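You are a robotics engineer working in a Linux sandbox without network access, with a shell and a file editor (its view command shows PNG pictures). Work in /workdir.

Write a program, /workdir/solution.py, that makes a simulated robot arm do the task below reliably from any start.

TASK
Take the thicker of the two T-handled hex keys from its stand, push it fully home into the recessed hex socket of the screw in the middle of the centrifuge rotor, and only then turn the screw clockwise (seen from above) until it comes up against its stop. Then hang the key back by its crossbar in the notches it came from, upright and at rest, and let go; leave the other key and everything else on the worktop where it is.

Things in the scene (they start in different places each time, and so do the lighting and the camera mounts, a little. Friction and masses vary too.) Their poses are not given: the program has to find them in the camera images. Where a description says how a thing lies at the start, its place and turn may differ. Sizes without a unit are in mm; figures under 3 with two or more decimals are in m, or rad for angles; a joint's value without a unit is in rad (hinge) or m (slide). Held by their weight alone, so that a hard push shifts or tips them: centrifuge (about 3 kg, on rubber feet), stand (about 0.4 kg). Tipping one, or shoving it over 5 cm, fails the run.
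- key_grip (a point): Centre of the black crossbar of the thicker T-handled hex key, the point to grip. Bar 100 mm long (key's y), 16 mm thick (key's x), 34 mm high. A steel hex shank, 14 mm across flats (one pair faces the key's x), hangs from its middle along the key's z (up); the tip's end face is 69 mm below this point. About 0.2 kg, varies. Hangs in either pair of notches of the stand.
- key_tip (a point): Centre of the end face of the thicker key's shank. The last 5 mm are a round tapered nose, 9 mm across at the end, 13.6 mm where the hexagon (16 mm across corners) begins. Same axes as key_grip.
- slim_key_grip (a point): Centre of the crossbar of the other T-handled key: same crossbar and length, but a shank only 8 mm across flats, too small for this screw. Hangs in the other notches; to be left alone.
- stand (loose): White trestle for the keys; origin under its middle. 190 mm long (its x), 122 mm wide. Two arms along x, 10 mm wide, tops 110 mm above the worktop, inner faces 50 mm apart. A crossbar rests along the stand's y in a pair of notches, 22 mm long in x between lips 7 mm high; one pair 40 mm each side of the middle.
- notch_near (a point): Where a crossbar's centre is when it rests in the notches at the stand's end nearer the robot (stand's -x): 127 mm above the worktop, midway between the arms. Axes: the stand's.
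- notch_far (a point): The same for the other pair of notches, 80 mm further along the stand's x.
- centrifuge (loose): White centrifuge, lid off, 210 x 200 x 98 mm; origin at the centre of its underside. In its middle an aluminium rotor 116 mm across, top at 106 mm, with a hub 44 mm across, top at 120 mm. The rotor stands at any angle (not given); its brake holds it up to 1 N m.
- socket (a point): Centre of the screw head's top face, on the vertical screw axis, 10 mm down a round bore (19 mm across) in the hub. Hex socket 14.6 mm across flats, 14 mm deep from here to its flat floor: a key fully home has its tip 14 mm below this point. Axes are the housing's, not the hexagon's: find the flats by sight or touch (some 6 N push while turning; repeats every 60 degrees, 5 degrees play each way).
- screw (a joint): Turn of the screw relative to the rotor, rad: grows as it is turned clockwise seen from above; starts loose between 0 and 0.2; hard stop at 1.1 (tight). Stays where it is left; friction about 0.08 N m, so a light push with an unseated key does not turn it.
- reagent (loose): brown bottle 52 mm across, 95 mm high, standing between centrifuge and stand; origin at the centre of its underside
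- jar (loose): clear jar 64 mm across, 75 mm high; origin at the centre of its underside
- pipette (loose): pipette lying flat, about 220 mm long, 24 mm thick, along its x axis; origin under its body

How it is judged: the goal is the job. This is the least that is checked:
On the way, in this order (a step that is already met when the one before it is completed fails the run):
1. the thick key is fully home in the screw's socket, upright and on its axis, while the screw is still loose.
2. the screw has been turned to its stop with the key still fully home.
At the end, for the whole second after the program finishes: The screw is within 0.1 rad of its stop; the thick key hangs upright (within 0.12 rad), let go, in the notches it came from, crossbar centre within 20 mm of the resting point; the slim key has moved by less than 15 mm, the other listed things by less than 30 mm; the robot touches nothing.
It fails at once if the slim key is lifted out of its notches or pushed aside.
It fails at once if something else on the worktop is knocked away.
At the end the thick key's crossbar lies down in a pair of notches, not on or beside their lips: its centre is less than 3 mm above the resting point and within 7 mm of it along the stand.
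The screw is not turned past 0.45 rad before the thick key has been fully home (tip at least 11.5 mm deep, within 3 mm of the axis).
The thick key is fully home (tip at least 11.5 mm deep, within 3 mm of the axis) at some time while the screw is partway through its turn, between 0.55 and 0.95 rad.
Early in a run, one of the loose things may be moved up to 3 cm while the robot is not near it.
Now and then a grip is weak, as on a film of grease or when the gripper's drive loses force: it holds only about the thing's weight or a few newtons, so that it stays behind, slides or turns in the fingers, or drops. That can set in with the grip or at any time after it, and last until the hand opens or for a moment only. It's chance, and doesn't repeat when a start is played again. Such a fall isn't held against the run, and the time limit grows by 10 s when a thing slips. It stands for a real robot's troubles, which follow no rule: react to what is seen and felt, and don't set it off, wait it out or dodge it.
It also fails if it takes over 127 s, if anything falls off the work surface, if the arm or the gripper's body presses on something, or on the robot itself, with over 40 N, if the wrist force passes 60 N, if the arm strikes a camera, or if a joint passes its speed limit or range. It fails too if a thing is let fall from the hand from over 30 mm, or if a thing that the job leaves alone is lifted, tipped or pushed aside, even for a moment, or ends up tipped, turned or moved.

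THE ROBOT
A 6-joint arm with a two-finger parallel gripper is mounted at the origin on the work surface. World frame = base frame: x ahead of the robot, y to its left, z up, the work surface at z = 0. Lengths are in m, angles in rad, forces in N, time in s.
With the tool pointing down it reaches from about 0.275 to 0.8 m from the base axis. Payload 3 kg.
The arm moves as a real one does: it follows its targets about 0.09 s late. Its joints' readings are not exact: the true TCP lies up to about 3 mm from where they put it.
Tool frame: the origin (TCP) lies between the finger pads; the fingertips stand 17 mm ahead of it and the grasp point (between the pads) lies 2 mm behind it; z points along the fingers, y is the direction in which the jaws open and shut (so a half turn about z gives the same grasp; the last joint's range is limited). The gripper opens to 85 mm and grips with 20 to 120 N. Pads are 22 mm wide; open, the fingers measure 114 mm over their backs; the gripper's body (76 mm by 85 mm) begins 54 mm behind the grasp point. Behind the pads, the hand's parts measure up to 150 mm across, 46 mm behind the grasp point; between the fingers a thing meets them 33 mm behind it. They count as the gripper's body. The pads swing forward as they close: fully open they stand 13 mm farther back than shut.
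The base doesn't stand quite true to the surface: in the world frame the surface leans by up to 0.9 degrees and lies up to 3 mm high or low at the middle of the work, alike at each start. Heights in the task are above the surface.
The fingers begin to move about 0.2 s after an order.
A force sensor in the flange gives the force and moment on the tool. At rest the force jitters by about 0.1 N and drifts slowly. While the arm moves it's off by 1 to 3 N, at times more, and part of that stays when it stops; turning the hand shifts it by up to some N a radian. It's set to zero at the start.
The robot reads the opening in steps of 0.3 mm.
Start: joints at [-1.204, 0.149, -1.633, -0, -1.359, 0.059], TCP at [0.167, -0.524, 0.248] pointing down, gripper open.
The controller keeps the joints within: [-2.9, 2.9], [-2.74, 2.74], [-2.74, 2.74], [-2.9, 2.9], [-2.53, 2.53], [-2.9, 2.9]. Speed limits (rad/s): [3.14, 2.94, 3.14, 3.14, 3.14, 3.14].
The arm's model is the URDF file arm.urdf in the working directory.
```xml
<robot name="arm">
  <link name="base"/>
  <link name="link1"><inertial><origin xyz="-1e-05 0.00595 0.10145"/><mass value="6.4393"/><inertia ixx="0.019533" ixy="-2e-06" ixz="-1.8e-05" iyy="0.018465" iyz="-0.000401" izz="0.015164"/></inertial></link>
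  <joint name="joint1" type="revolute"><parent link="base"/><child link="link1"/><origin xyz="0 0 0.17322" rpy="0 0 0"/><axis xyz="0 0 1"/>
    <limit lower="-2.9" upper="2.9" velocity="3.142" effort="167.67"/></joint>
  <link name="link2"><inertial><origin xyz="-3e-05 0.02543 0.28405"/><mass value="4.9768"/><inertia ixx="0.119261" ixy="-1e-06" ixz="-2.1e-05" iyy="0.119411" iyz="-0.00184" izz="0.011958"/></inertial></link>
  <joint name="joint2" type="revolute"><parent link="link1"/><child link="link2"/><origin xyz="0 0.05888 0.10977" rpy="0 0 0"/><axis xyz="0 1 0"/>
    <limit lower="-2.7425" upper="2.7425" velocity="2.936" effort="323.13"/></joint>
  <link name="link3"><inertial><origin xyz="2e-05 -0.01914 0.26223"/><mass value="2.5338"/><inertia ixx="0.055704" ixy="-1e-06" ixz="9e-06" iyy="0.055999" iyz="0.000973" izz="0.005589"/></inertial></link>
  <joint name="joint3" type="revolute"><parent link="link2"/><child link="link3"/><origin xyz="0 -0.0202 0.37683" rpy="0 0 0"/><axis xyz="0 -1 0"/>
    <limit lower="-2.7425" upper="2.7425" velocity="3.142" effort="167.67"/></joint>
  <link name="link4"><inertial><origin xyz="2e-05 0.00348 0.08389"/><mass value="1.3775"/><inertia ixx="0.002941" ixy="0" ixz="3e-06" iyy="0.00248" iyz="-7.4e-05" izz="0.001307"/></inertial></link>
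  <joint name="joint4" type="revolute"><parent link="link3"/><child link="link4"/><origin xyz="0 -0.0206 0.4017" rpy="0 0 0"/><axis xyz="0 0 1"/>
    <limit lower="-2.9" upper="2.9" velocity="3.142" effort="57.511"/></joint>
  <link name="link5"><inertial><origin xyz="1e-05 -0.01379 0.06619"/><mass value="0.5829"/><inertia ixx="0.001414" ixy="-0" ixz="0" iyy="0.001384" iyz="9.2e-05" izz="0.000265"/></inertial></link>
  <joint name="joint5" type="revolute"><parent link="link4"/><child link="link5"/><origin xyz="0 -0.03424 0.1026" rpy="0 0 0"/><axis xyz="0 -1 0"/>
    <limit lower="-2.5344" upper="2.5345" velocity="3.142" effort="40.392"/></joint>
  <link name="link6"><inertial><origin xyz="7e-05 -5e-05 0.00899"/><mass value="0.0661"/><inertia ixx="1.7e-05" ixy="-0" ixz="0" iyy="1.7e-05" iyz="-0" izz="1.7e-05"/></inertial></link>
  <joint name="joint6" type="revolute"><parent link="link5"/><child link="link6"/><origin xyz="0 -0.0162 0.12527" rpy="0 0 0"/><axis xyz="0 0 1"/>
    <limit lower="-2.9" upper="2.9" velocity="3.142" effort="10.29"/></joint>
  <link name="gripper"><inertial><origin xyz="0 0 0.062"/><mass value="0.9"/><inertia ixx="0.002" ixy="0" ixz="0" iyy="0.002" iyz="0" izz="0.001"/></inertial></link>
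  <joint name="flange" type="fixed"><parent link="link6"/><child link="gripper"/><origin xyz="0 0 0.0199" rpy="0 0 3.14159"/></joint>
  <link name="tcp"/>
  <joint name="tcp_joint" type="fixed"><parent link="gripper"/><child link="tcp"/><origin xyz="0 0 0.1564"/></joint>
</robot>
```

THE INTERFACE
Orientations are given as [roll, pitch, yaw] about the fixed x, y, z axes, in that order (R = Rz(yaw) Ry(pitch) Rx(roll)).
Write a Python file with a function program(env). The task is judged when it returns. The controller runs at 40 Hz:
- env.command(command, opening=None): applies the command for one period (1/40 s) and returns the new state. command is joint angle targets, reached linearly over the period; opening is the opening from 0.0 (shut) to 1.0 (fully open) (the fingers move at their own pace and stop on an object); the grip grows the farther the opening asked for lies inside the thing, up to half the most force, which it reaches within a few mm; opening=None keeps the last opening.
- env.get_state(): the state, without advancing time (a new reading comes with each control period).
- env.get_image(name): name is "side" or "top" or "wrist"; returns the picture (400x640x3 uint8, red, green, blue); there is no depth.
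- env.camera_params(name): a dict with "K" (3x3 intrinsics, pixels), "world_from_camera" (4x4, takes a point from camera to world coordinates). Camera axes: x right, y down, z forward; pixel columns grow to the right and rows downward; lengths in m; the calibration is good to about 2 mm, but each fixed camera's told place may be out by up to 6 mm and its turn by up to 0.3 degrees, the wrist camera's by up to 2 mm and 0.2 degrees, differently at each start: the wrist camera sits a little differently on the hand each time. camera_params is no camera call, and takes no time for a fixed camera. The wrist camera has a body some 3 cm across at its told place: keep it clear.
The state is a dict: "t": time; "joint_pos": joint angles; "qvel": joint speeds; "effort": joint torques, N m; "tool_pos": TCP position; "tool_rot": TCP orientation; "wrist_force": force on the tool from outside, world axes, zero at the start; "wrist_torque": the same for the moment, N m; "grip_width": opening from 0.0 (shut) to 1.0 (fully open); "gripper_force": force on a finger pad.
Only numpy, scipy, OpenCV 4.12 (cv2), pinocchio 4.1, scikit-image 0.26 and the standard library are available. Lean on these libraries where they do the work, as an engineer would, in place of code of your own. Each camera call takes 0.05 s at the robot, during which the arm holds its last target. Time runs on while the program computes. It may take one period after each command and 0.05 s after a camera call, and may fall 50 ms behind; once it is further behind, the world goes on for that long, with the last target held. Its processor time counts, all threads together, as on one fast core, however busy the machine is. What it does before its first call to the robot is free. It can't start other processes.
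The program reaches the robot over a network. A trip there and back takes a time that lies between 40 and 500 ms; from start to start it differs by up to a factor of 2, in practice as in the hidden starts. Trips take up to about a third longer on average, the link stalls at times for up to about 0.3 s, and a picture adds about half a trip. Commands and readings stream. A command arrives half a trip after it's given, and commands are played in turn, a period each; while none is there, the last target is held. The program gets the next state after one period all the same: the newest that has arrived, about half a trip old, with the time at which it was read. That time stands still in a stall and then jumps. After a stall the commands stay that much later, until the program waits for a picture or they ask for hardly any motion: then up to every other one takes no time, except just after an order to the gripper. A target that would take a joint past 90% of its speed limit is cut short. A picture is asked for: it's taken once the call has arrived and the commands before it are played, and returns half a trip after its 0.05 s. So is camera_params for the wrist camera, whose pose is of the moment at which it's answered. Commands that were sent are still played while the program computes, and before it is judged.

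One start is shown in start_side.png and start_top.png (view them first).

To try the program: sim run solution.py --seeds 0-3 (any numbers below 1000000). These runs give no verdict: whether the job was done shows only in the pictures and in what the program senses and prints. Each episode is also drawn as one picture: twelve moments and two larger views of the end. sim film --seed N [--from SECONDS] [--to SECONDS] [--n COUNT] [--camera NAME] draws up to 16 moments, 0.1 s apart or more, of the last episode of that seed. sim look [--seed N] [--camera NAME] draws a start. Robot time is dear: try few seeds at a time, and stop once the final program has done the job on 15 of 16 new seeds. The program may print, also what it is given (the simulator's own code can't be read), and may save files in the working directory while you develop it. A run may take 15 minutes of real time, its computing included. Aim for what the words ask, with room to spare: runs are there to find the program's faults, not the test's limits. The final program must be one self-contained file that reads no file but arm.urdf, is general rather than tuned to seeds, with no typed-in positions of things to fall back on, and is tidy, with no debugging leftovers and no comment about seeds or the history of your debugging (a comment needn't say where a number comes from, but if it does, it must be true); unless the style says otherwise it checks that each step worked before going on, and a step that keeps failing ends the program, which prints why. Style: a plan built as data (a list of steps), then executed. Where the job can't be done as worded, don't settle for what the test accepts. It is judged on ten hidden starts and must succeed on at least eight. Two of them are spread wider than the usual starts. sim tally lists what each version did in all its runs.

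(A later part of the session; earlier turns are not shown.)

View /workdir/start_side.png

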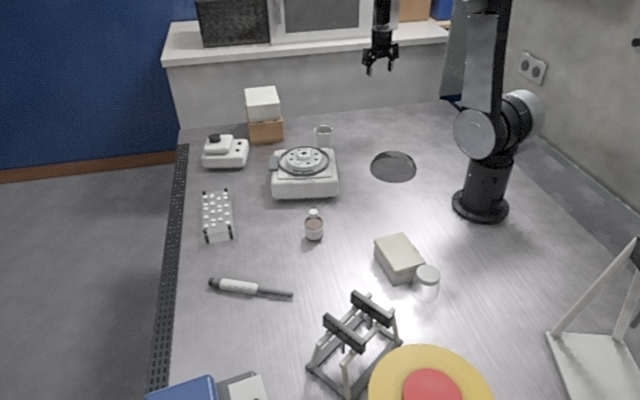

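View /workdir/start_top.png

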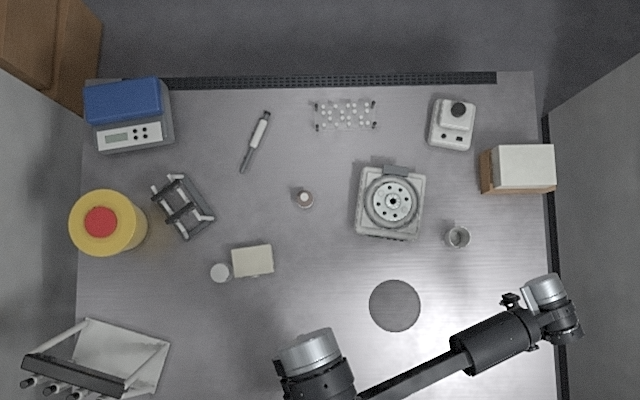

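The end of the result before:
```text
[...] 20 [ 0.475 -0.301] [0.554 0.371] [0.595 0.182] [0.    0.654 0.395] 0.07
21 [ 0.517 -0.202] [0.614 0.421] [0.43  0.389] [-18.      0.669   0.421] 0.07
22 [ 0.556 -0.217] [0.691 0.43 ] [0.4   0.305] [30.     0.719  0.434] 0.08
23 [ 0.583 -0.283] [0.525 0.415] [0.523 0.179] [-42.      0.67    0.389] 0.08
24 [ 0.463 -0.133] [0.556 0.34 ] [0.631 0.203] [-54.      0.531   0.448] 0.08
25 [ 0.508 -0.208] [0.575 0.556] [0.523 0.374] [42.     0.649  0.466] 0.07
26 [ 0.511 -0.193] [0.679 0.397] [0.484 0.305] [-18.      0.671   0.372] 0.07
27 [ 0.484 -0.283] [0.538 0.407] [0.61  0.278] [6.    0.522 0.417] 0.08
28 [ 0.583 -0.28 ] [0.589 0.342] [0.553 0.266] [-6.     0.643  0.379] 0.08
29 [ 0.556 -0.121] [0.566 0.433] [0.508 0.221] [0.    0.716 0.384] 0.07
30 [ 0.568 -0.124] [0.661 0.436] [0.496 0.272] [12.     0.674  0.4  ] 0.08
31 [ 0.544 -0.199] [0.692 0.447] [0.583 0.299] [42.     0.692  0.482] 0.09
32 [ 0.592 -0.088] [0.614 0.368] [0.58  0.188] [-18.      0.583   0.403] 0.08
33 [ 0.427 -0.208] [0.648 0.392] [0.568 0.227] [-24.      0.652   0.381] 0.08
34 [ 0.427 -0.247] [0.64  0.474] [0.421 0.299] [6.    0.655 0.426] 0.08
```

```bash
cd /workdir; cat > p1.py <<'E'
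import numpy as np, pickle, time, os, cv2, pinocchio as pin
from scipy.spatial.transform import Rotation as Rot
DT=1/40
def rectify(img,cam,z,x0,y0,w,h,res):
    K=cam['K'];T=np.linalg.inv(cam['world_from_camera'])
    H=K@T[:3]@np.array([[res,0,x0],[0,res,y0],[0,0,z],[0,0,1]])
    return cv2.warpPerspective(img,H,(w,h),flags=cv2.INTER_CUBIC|cv2.WARP_INVERSE_MAP)
E
sed -n '/^RES/,/^np.set_print/p' t1.py >> p1.py
cat >> p1.py <<'E'
def down(yaw): return Rot.from_euler('xyz',[np.pi,0,yaw]).as_matrix()
class Arm:
    def __init__(s,env):
        s.m=pin.buildModelFromUrdf('arm.urdf'); s.d=s.m.createData(); s.f=s.m.getFrameId('tcp'); s.env=env
        s.s=env.get_state(); s.q=np.array(s.s['joint_pos']); T=s.fk(s.q); s.p=T[:3,3].copy(); s.yaw=s.q[0]-s.q[5]; s.log=[]
    def fk(s,q):
        pin.framesForwardKinematics(s.m,s.d,q); return s.d.oMf[s.f].homogeneous.copy()
    def ik(s,p,yaw):
        q=s.q.copy(); R=down(yaw)
        for _ in range(10):
            T=s.fk(q); e=np.r_[p-T[:3,3],pin.log3(R@T[:3,:3].T)]
            if abs(e).max()<1e-6: break
            J=pin.computeFrameJacobian(s.m,s.d,q,s.f,pin.LOCAL_WORLD_ALIGNED); q+=np.linalg.solve(J,e)
        return q
    def step(s,p,yaw,o=None):
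        s.q=s.ik(p,yaw); s.p=np.array(p); s.yaw=yaw; s.s=s.env.command(s.q,o); s.log.append((s.p,yaw,s.q,s.s))
    def move(s,p,yaw,v=.3,w=1.2,o=None):
        p0,y0=s.p.copy(),s.yaw; p=np.array(p)
        n=int(max(np.linalg.norm(p-p0)/v*1.5,abs(yaw-y0)/w*1.5,.5)/DT)
        for u in np.arange(1,n+1)/n:
            u=u**3*(10-15*u+6*u*u); s.step(p0+u*(p-p0),y0+u*(yaw-y0),o)
    def hold(s,t,o=None):
        for _ in range(int(t/DT)): s.step(s.p,s.yaw,o)
def program(env):
    a=Arm(env); D={'v':[]}
    D['top']=top=(env.get_image('top'),env.camera_params('top'))
    c=rotor(*top)[0]; st,ang=stand(*top)[:2]; ang=np.radians(ang); D['c']=c; D['st']=(st,ang)
    def look(tag):
        a.hold(.3); im=env.get_image('wrist'); cam=env.camera_params('wrist'); a.hold(.05); D['v'].append((tag,im,cam,a.s,a.q.copy()))
    def over(xy,yaw,z,off=.076):
        a.move([xy[0]-off*np.cos(yaw),xy[1]-off*np.sin(yaw),z],yaw)
    for y,z in [(-1.57,.24),(-1.57,.16),(0,.16),(1.57,.16),(1.57,.21)]:
        over(c,y,z); look('c')
    a.move(a.p+[0,0,.05],a.yaw)
    y=ang+np.pi/2; u=np.array([np.cos(ang),np.sin(ang)])
    over(st,y,.24,.03); look('s')
    over(st,y,.19,.03); look('s')
    over(st-.1*u,y,.19,.03); look('s')
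    over(st+.1*u,y,.19,.03); look('s')
    over(st,ang,.19,.076); look('s')
    over(st+.08*u,ang,.19,.076); look('s')
    over(st,ang-np.pi/2,.19,.03); look('s')
    D['log']=a.log
    pickle.dump(D,open('d/p1_%d.pkl'%int(c[0]*1000),'wb'))
E
time sim run p1.py --seeds 0-1; ls d
cat > show.py <<'E'
import pickle,sys,cv2,numpy as np
D=pickle.load(open(sys.argv[1],'rb')); im=[v[1] for v in D['v']]
while len(im)%3: im.append(im[0]*0)
cv2.imwrite(sys.argv[2],np.vstack([np.hstack(im[i:i+3]) for i in range(0,len(im),3)])[...,::-1])
E
i=0; for f in d/p1_*; do python show.py $f m$i.png; i=$((i+1)); done
```

View /workdir/m0.png

View /workdir/m1.png

```text
seed 0: ran (34.96 s, 0.11 s of it while the program computed)
  peaks (forces smoothed over 0.04 s; joint_speed as a share of its limit): {'wrist_N': 2.02, 'joint_speed': 0.53}
seed 1: ran (33.62 s, 0.09 s of it while the program computed)
  peaks (forces smoothed over 0.04 s; joint_speed as a share of its limit): {'wrist_N': 2.06, 'joint_speed': 0.52}
seed 0 drawn, picture: /workdir/pics/film_4_0.png
seed 1 drawn, picture: /workdir/pics/film_4_1.png
2 run
p0_0.pkl
p0_1.pkl
p1_505.pkl
p1_523.pkl

real	0m34.704s
user	0m0.034s
sys	0m0.005s
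```

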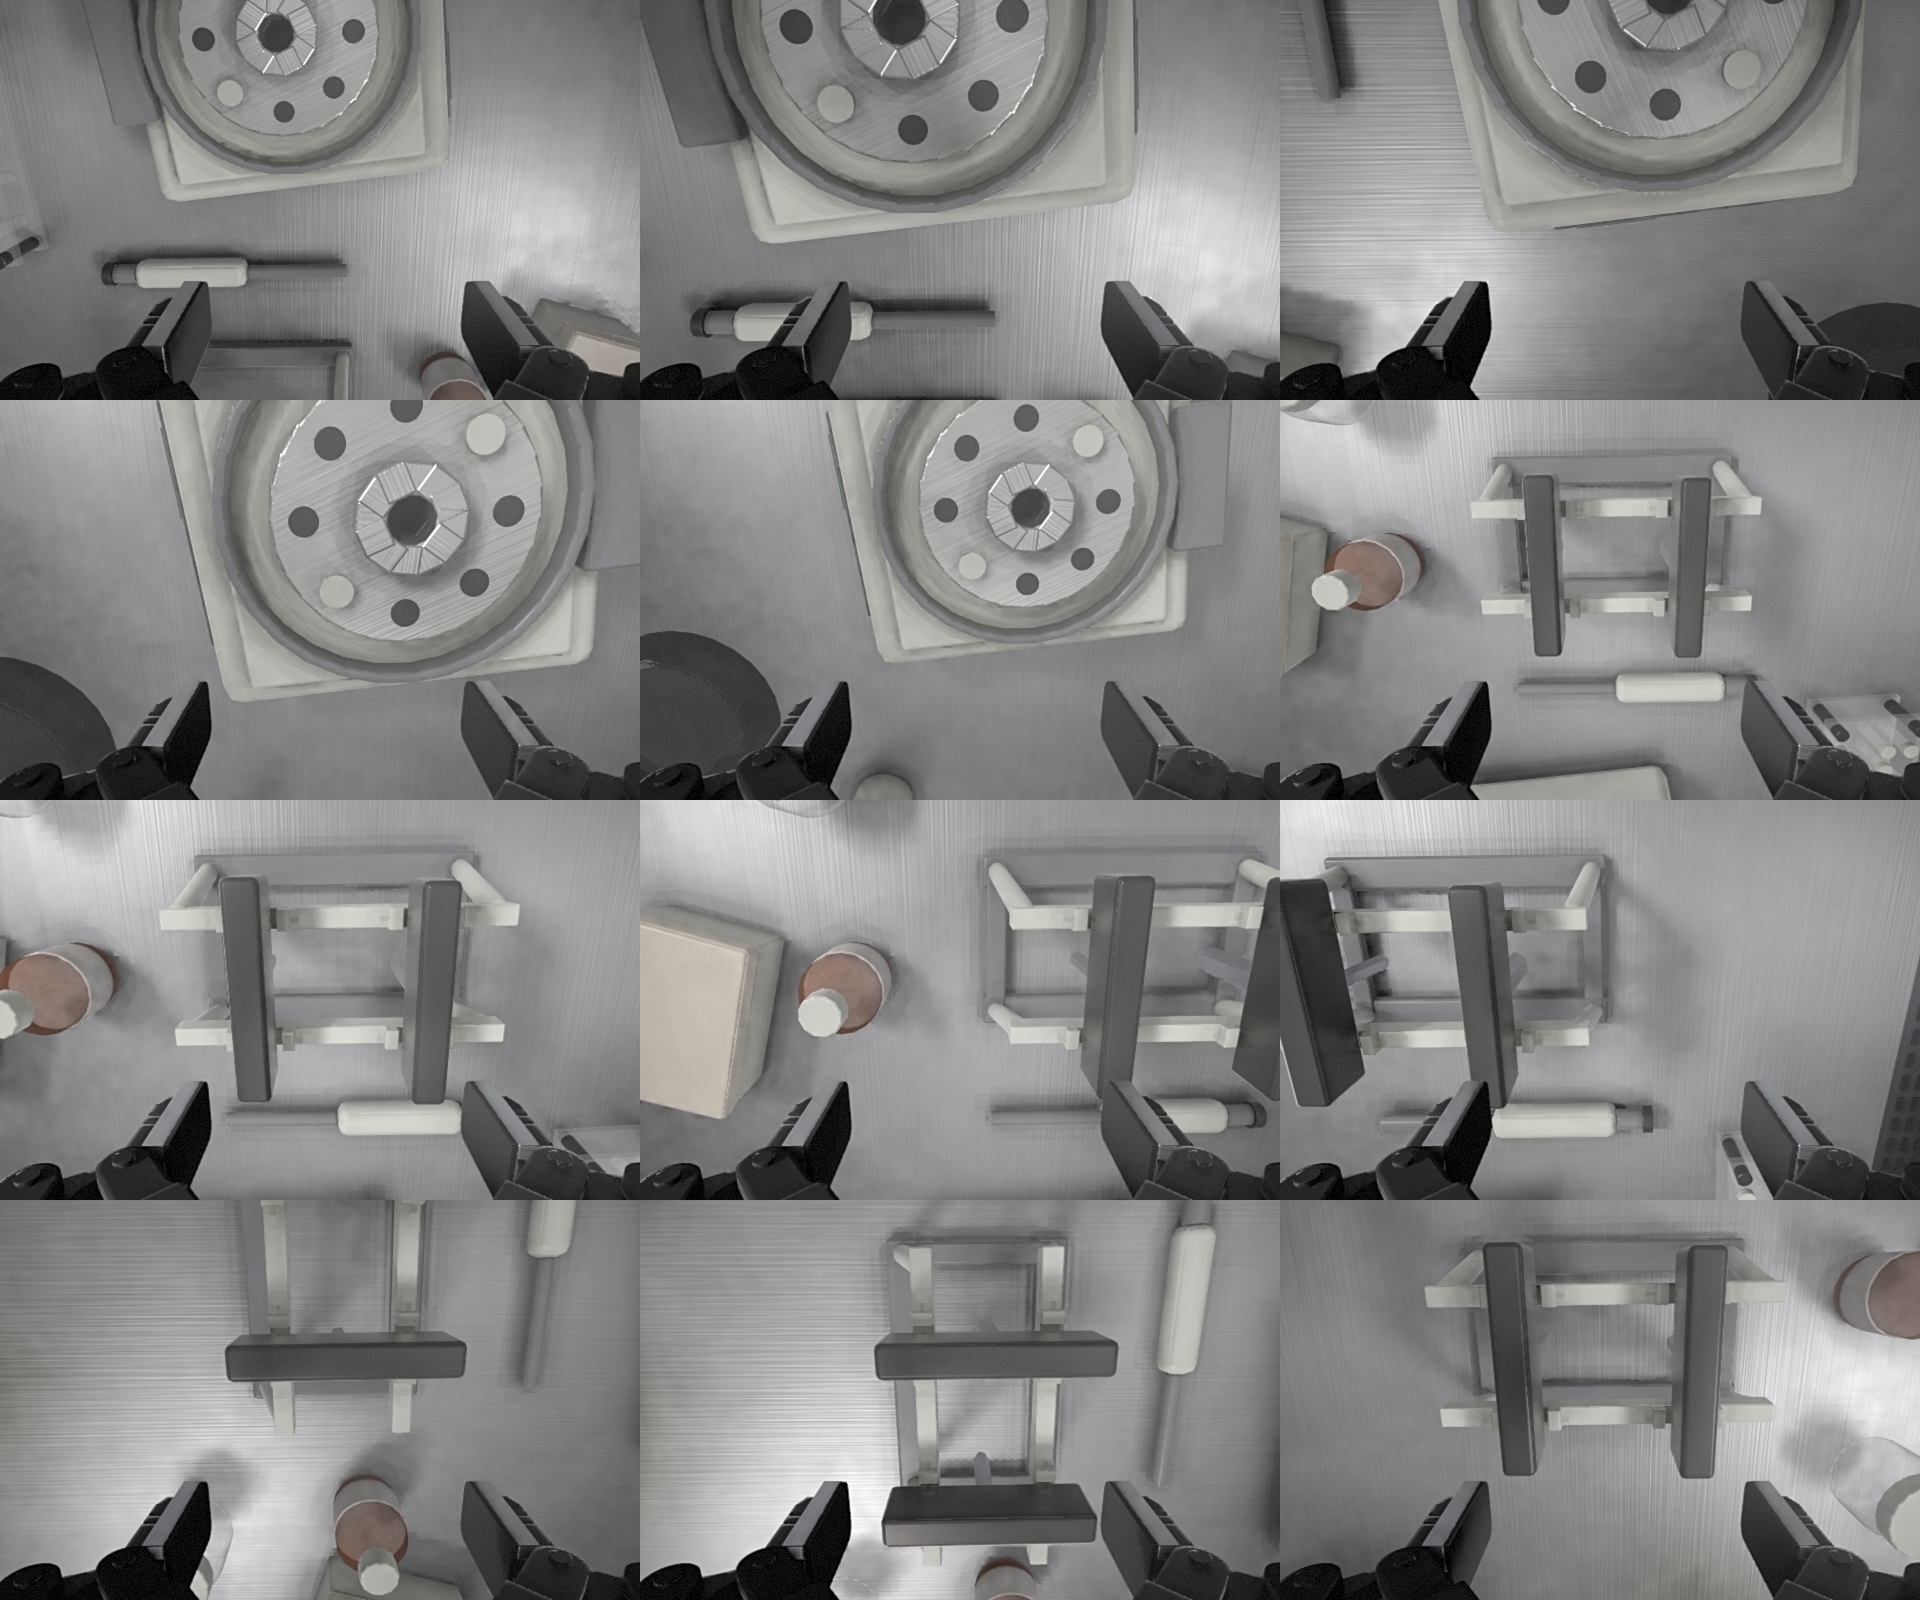

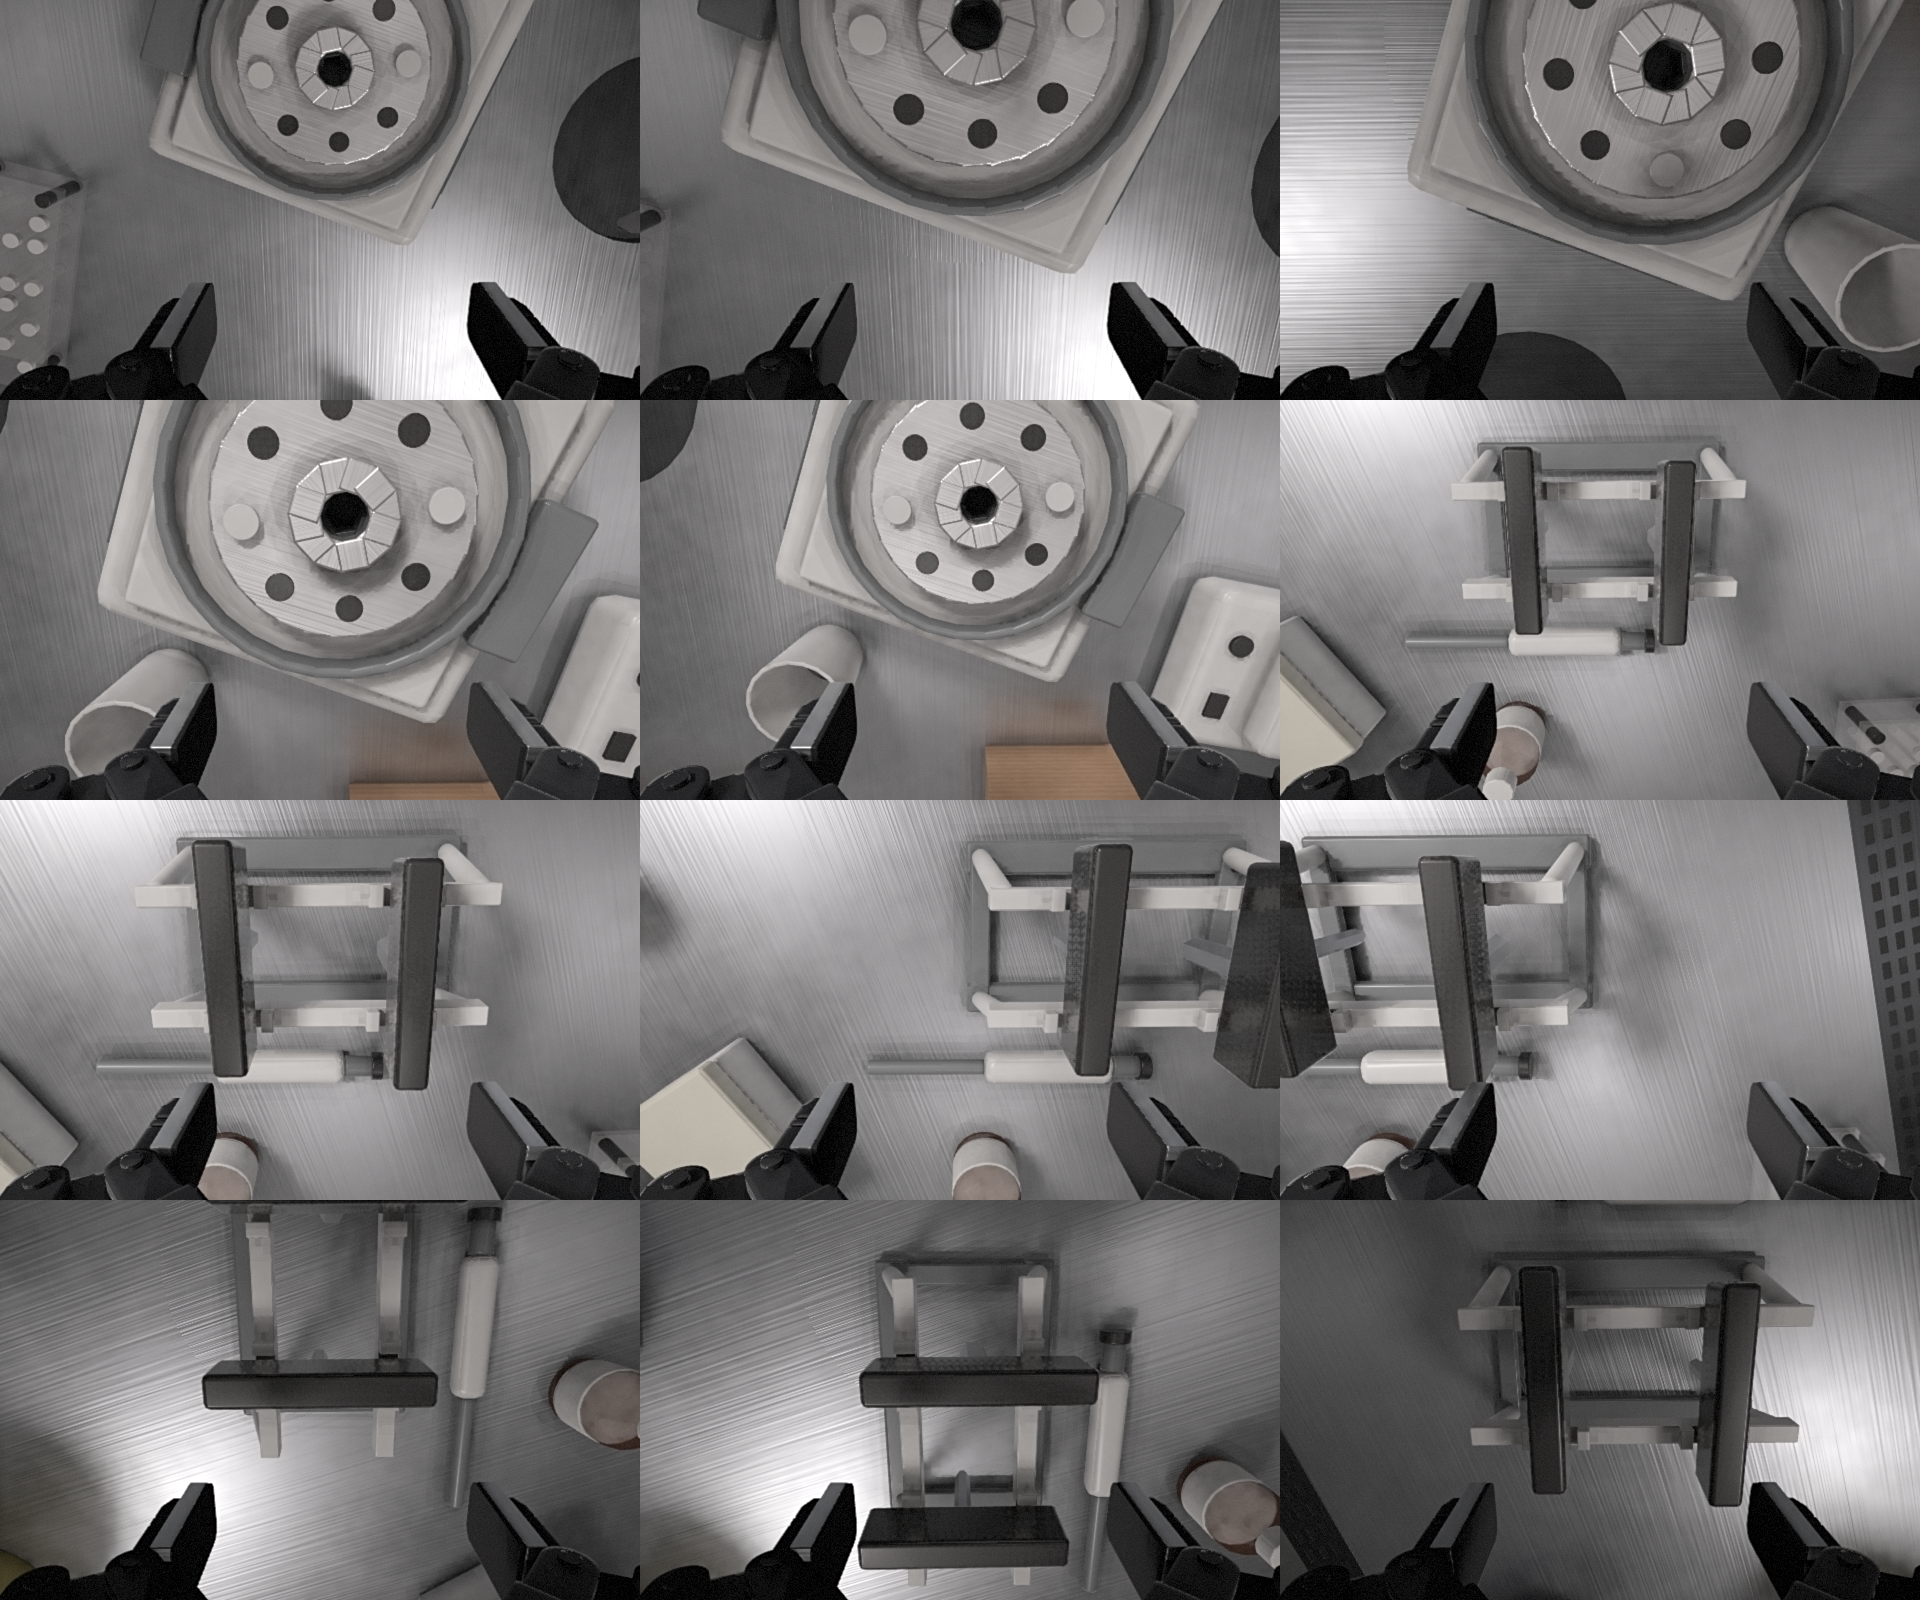

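```bash
cd /workdir; cat > t2.py <<'E'
import pickle,cv2,numpy as np,glob
rows=[]
pts={'505':[(0,276,33),(3,411,118),(4,390,107)],'523':[(0,334,68),(2,387,66),(3,345,114)]}
for k,l in pts.items():
    D=pickle.load(open(f'd/p1_{k}.pkl','rb')); r=[]
    for i,x,y in l:
        c=D['v'][i][1][y-32:y+32,x-32:x+32].astype(float); lo=c.min(); c=np.clip((c-lo)/70,0,1)**.7*255
        r.append(cv2.resize(c.astype(np.uint8),(512,512),interpolation=cv2.INTER_CUBIC))
    rows.append(np.hstack(r))
    r=[]
    for i,x,y in [(7,560,160),(8,90,160),(6,380,160)]:
        c=D['v'][i][1][y-64:y+64,x-64:x+64]
        r.append(cv2.resize(c,(512,512),interpolation=cv2.INTER_CUBIC))
    rows.append(np.hstack(r))
    v=D['v'][0]
    from scipy.spatial.transform import Rotation as R
    for v in D['v'][:5]:
        T=np.eye(4);T[:3,:3]=R.from_euler('xyz',v[3]['tool_rot']).as_matrix();T[:3,3]=v[3]['tool_pos']
        print((np.linalg.inv(T)@v[2]['world_from_camera']).round(4)[:3].ravel(), (v[3]['joint_pos']-v[4]).round(4), v[3]['wrist_force'].round(2), v[3]['wrist_torque'].round(3))
cv2.imwrite('m.png',np.vstack(rows)[...,::-1])
E
python t2.py
```

View /workdir/m.png

```text
[ 1.000e-03 -9.545e-01 -2.983e-01  7.600e-02  1.000e+00  1.200e-03
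 -8.000e-04 -5.700e-03  1.100e-03 -2.983e-01  9.545e-01 -1.251e-01] [ 0.     -0.     -0.      0.0001 -0.0001  0.0001] [-2.13 -0.41 -0.59] [ 0.011  0.005 -0.033]
[ 1.000e-03 -9.545e-01 -2.983e-01  7.600e-02  1.000e+00  1.300e-03
 -8.000e-04 -5.700e-03  1.100e-03 -2.983e-01  9.545e-01 -1.252e-01] [-0.      0.0022  0.0001  0.0001  0.0009  0.0001] [-2.24 -0.42 -0.07] [-0.002  0.015 -0.033]
[ 9.000e-04 -9.545e-01 -2.983e-01  7.600e-02  1.000e+00  1.200e-03
 -8.000e-04 -5.700e-03  1.100e-03 -2.983e-01  9.545e-01 -1.251e-01] [-0.0001 -0.0004 -0.0001  0.0001  0.0013  0.    ] [2.78 8.11 0.06] [ 0.039 -0.014  0.149]
[ 9.000e-04 -9.545e-01 -2.983e-01  7.600e-02  1.000e+00  1.200e-03
 -8.000e-04 -5.700e-03  1.100e-03 -2.983e-01  9.545e-01 -1.251e-01] [-0.0002 -0.     -0.0001  0.0001 -0.     -0.0001] [-6.36 12.36  0.57] [0.068 0.037 0.164]
[ 9.000e-04 -9.545e-01 -2.983e-01  7.600e-02  1.000e+00  1.200e-03
 -8.000e-04 -5.700e-03  1.100e-03 -2.983e-01  9.545e-01 -1.251e-01] [-0.0002 -0.0001  0.0016  0.0001  0.0001 -0.0001] [-6.05 12.67 -0.36] [0.062 0.032 0.155]
[ 9.000e-04 -9.545e-01 -2.983e-01  7.600e-02  1.000e+00  1.200e-03
 -8.000e-04 -5.700e-03  1.100e-03 -2.983e-01  9.545e-01 -1.251e-01] [-0.0001 -0.     -0.      0.0001  0.      0.0001] [ 1.89 -0.99 -0.1 ] [-0.023 -0.074 -0.006]
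[ 9.000e-04 -9.545e-01 -2.983e-01  7.600e-02  1.000e+00  1.200e-03
 -8.000e-04 -5.700e-03  1.100e-03 -2.983e-01  9.545e-01 -1.252e-01] [-0.0001  0.0022  0.0001  0.0001 -0.0001  0.0001] [ 2.57 -1.13 -0.1 ] [-0.036 -0.099  0.01 ]
[ 9.000e-04 -9.545e-01 -2.983e-01  7.600e-02  1.000e+00  1.200e-03
 -8.000e-04 -5.700e-03  1.100e-03 -2.983e-01  9.545e-01 -1.251e-01] [-0.0001 -0.0003 -0.0001  0.0001 -0.      0.    ] [-11.21  -4.83  -0.03] [-0.169  0.384  0.093]
[ 9.000e-04 -9.545e-01 -2.983e-01  7.600e-02  1.000e+00  1.200e-03
 -8.000e-04 -5.700e-03  1.100e-03 -2.983e-01  9.545e-01 -1.251e-01] [-0.0002 -0.     -0.      0.0001  0.0001 -0.0001] [ -6.56 -18.61  -0.42] [-0.646  0.222  0.184]
[ 9.000e-04 -9.545e-01 -2.983e-01  7.600e-02  1.000e+00  1.200e-03
 -8.000e-04 -5.700e-03  1.100e-03 -2.983e-01  9.545e-01 -1.251e-01] [-0.0002 -0.0004  0.0019  0.0001  0.0001 -0.0001] [ -7.09 -18.49  -0.31] [-0.636  0.246  0.189]
```

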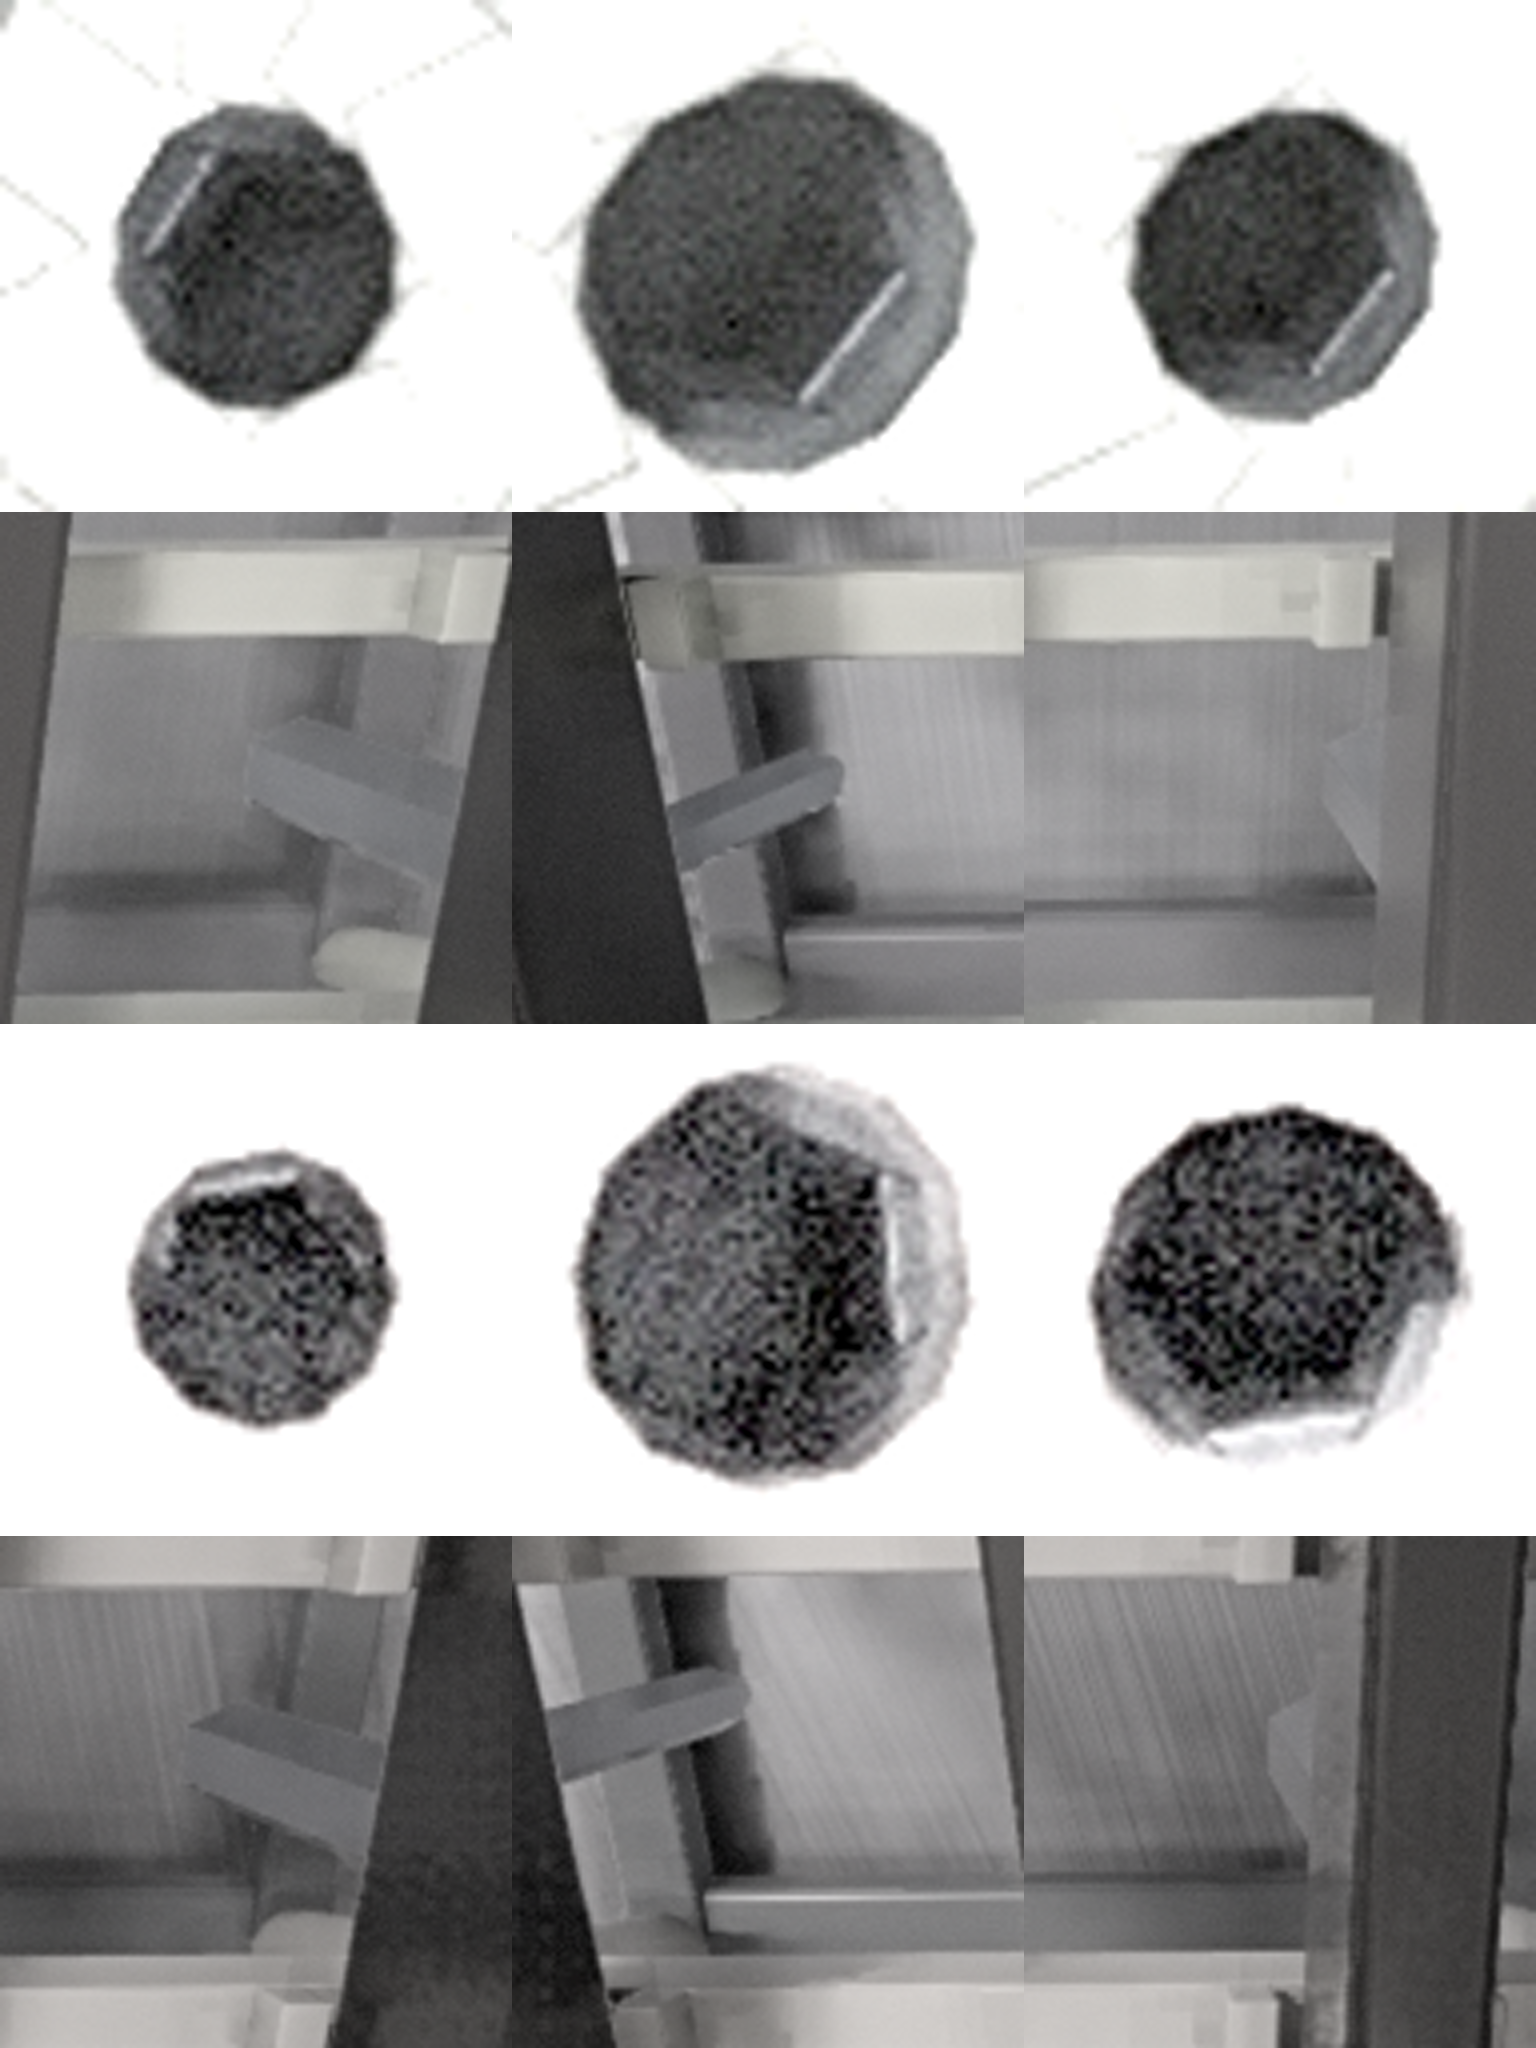

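```bash
cd /workdir; python -c "import matplotlib" ; cat > plot.py <<'E'
import cv2,numpy as np
def plot(t,panels,fn='m.png',W=1800,H=230,marks=()):
    out=[];cols=[(0,0,220),(0,150,0),(220,0,0),(0,150,200),(150,0,150),(0,0,0)]
    t=np.array(t); X=lambda v:60+(v-t[0])/(t[-1]-t[0])*(W-70)
    for name,y in panels:
        y=np.array(y).reshape(len(t),-1); im=np.full((H,W,3),255,np.uint8); lo,hi=y.min(),y.max()+1e-9
        Y=lambda v:H-20-(v-lo)/(hi-lo)*(H-30)
        for v in np.linspace(lo,hi,6):
            cv2.line(im,(60,int(Y(v))),(W,int(Y(v))),(225,)*3); cv2.putText(im,'%.4g'%v,(0,int(Y(v))+4),0,.38,(0,0,0))
        for v in np.arange(np.ceil(t[0]),t[-1],max(1,int((t[-1]-t[0])/30))):
            cv2.line(im,(int(X(v)),0),(int(X(v)),H-15),(235,)*3); cv2.putText(im,'%g'%v,(int(X(v))-5,H-4),0,.38,(0,0,0))
        for k in range(y.shape[1]): cv2.polylines(im,[np.c_[X(t),Y(y[:,k])].astype(np.int32)],False,cols[k],1,cv2.LINE_AA)
        cv2.putText(im,name,(70,15),0,.5,(0,0,0)); out.append(im)
    cv2.imwrite(fn,np.vstack(out))
E
cat > t3.py <<'E'
import pickle,numpy as np
from plot import plot
from scipy.spatial.transform import Rotation as R
L=pickle.load(open('d/p1_523.pkl','rb'))['log']
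t=[l[3]['t'] for l in L]; g=lambda k:np.array([l[3][k] for l in L])
Ri=R.from_euler('xyz',g('tool_rot')).inv()
plot(t,[('q',g('joint_pos')),('F',g('wrist_force')),('Ftool',Ri.apply(g('wrist_force'))),('M',g('wrist_torque')),('Mtool',Ri.apply(g('wrist_torque'))),('perr',np.clip(1000*(g('tool_pos')-[l[0] for l in L]),-3,3)),('eff6',g('effort')[:,5])])
E
python t3.py
```

View /workdir/m.png

```text
Traceback (most recent call last):
  File "<string>", line 1, in <module>
    import matplotlib
ModuleNotFoundError: No module named 'matplotlib'
```

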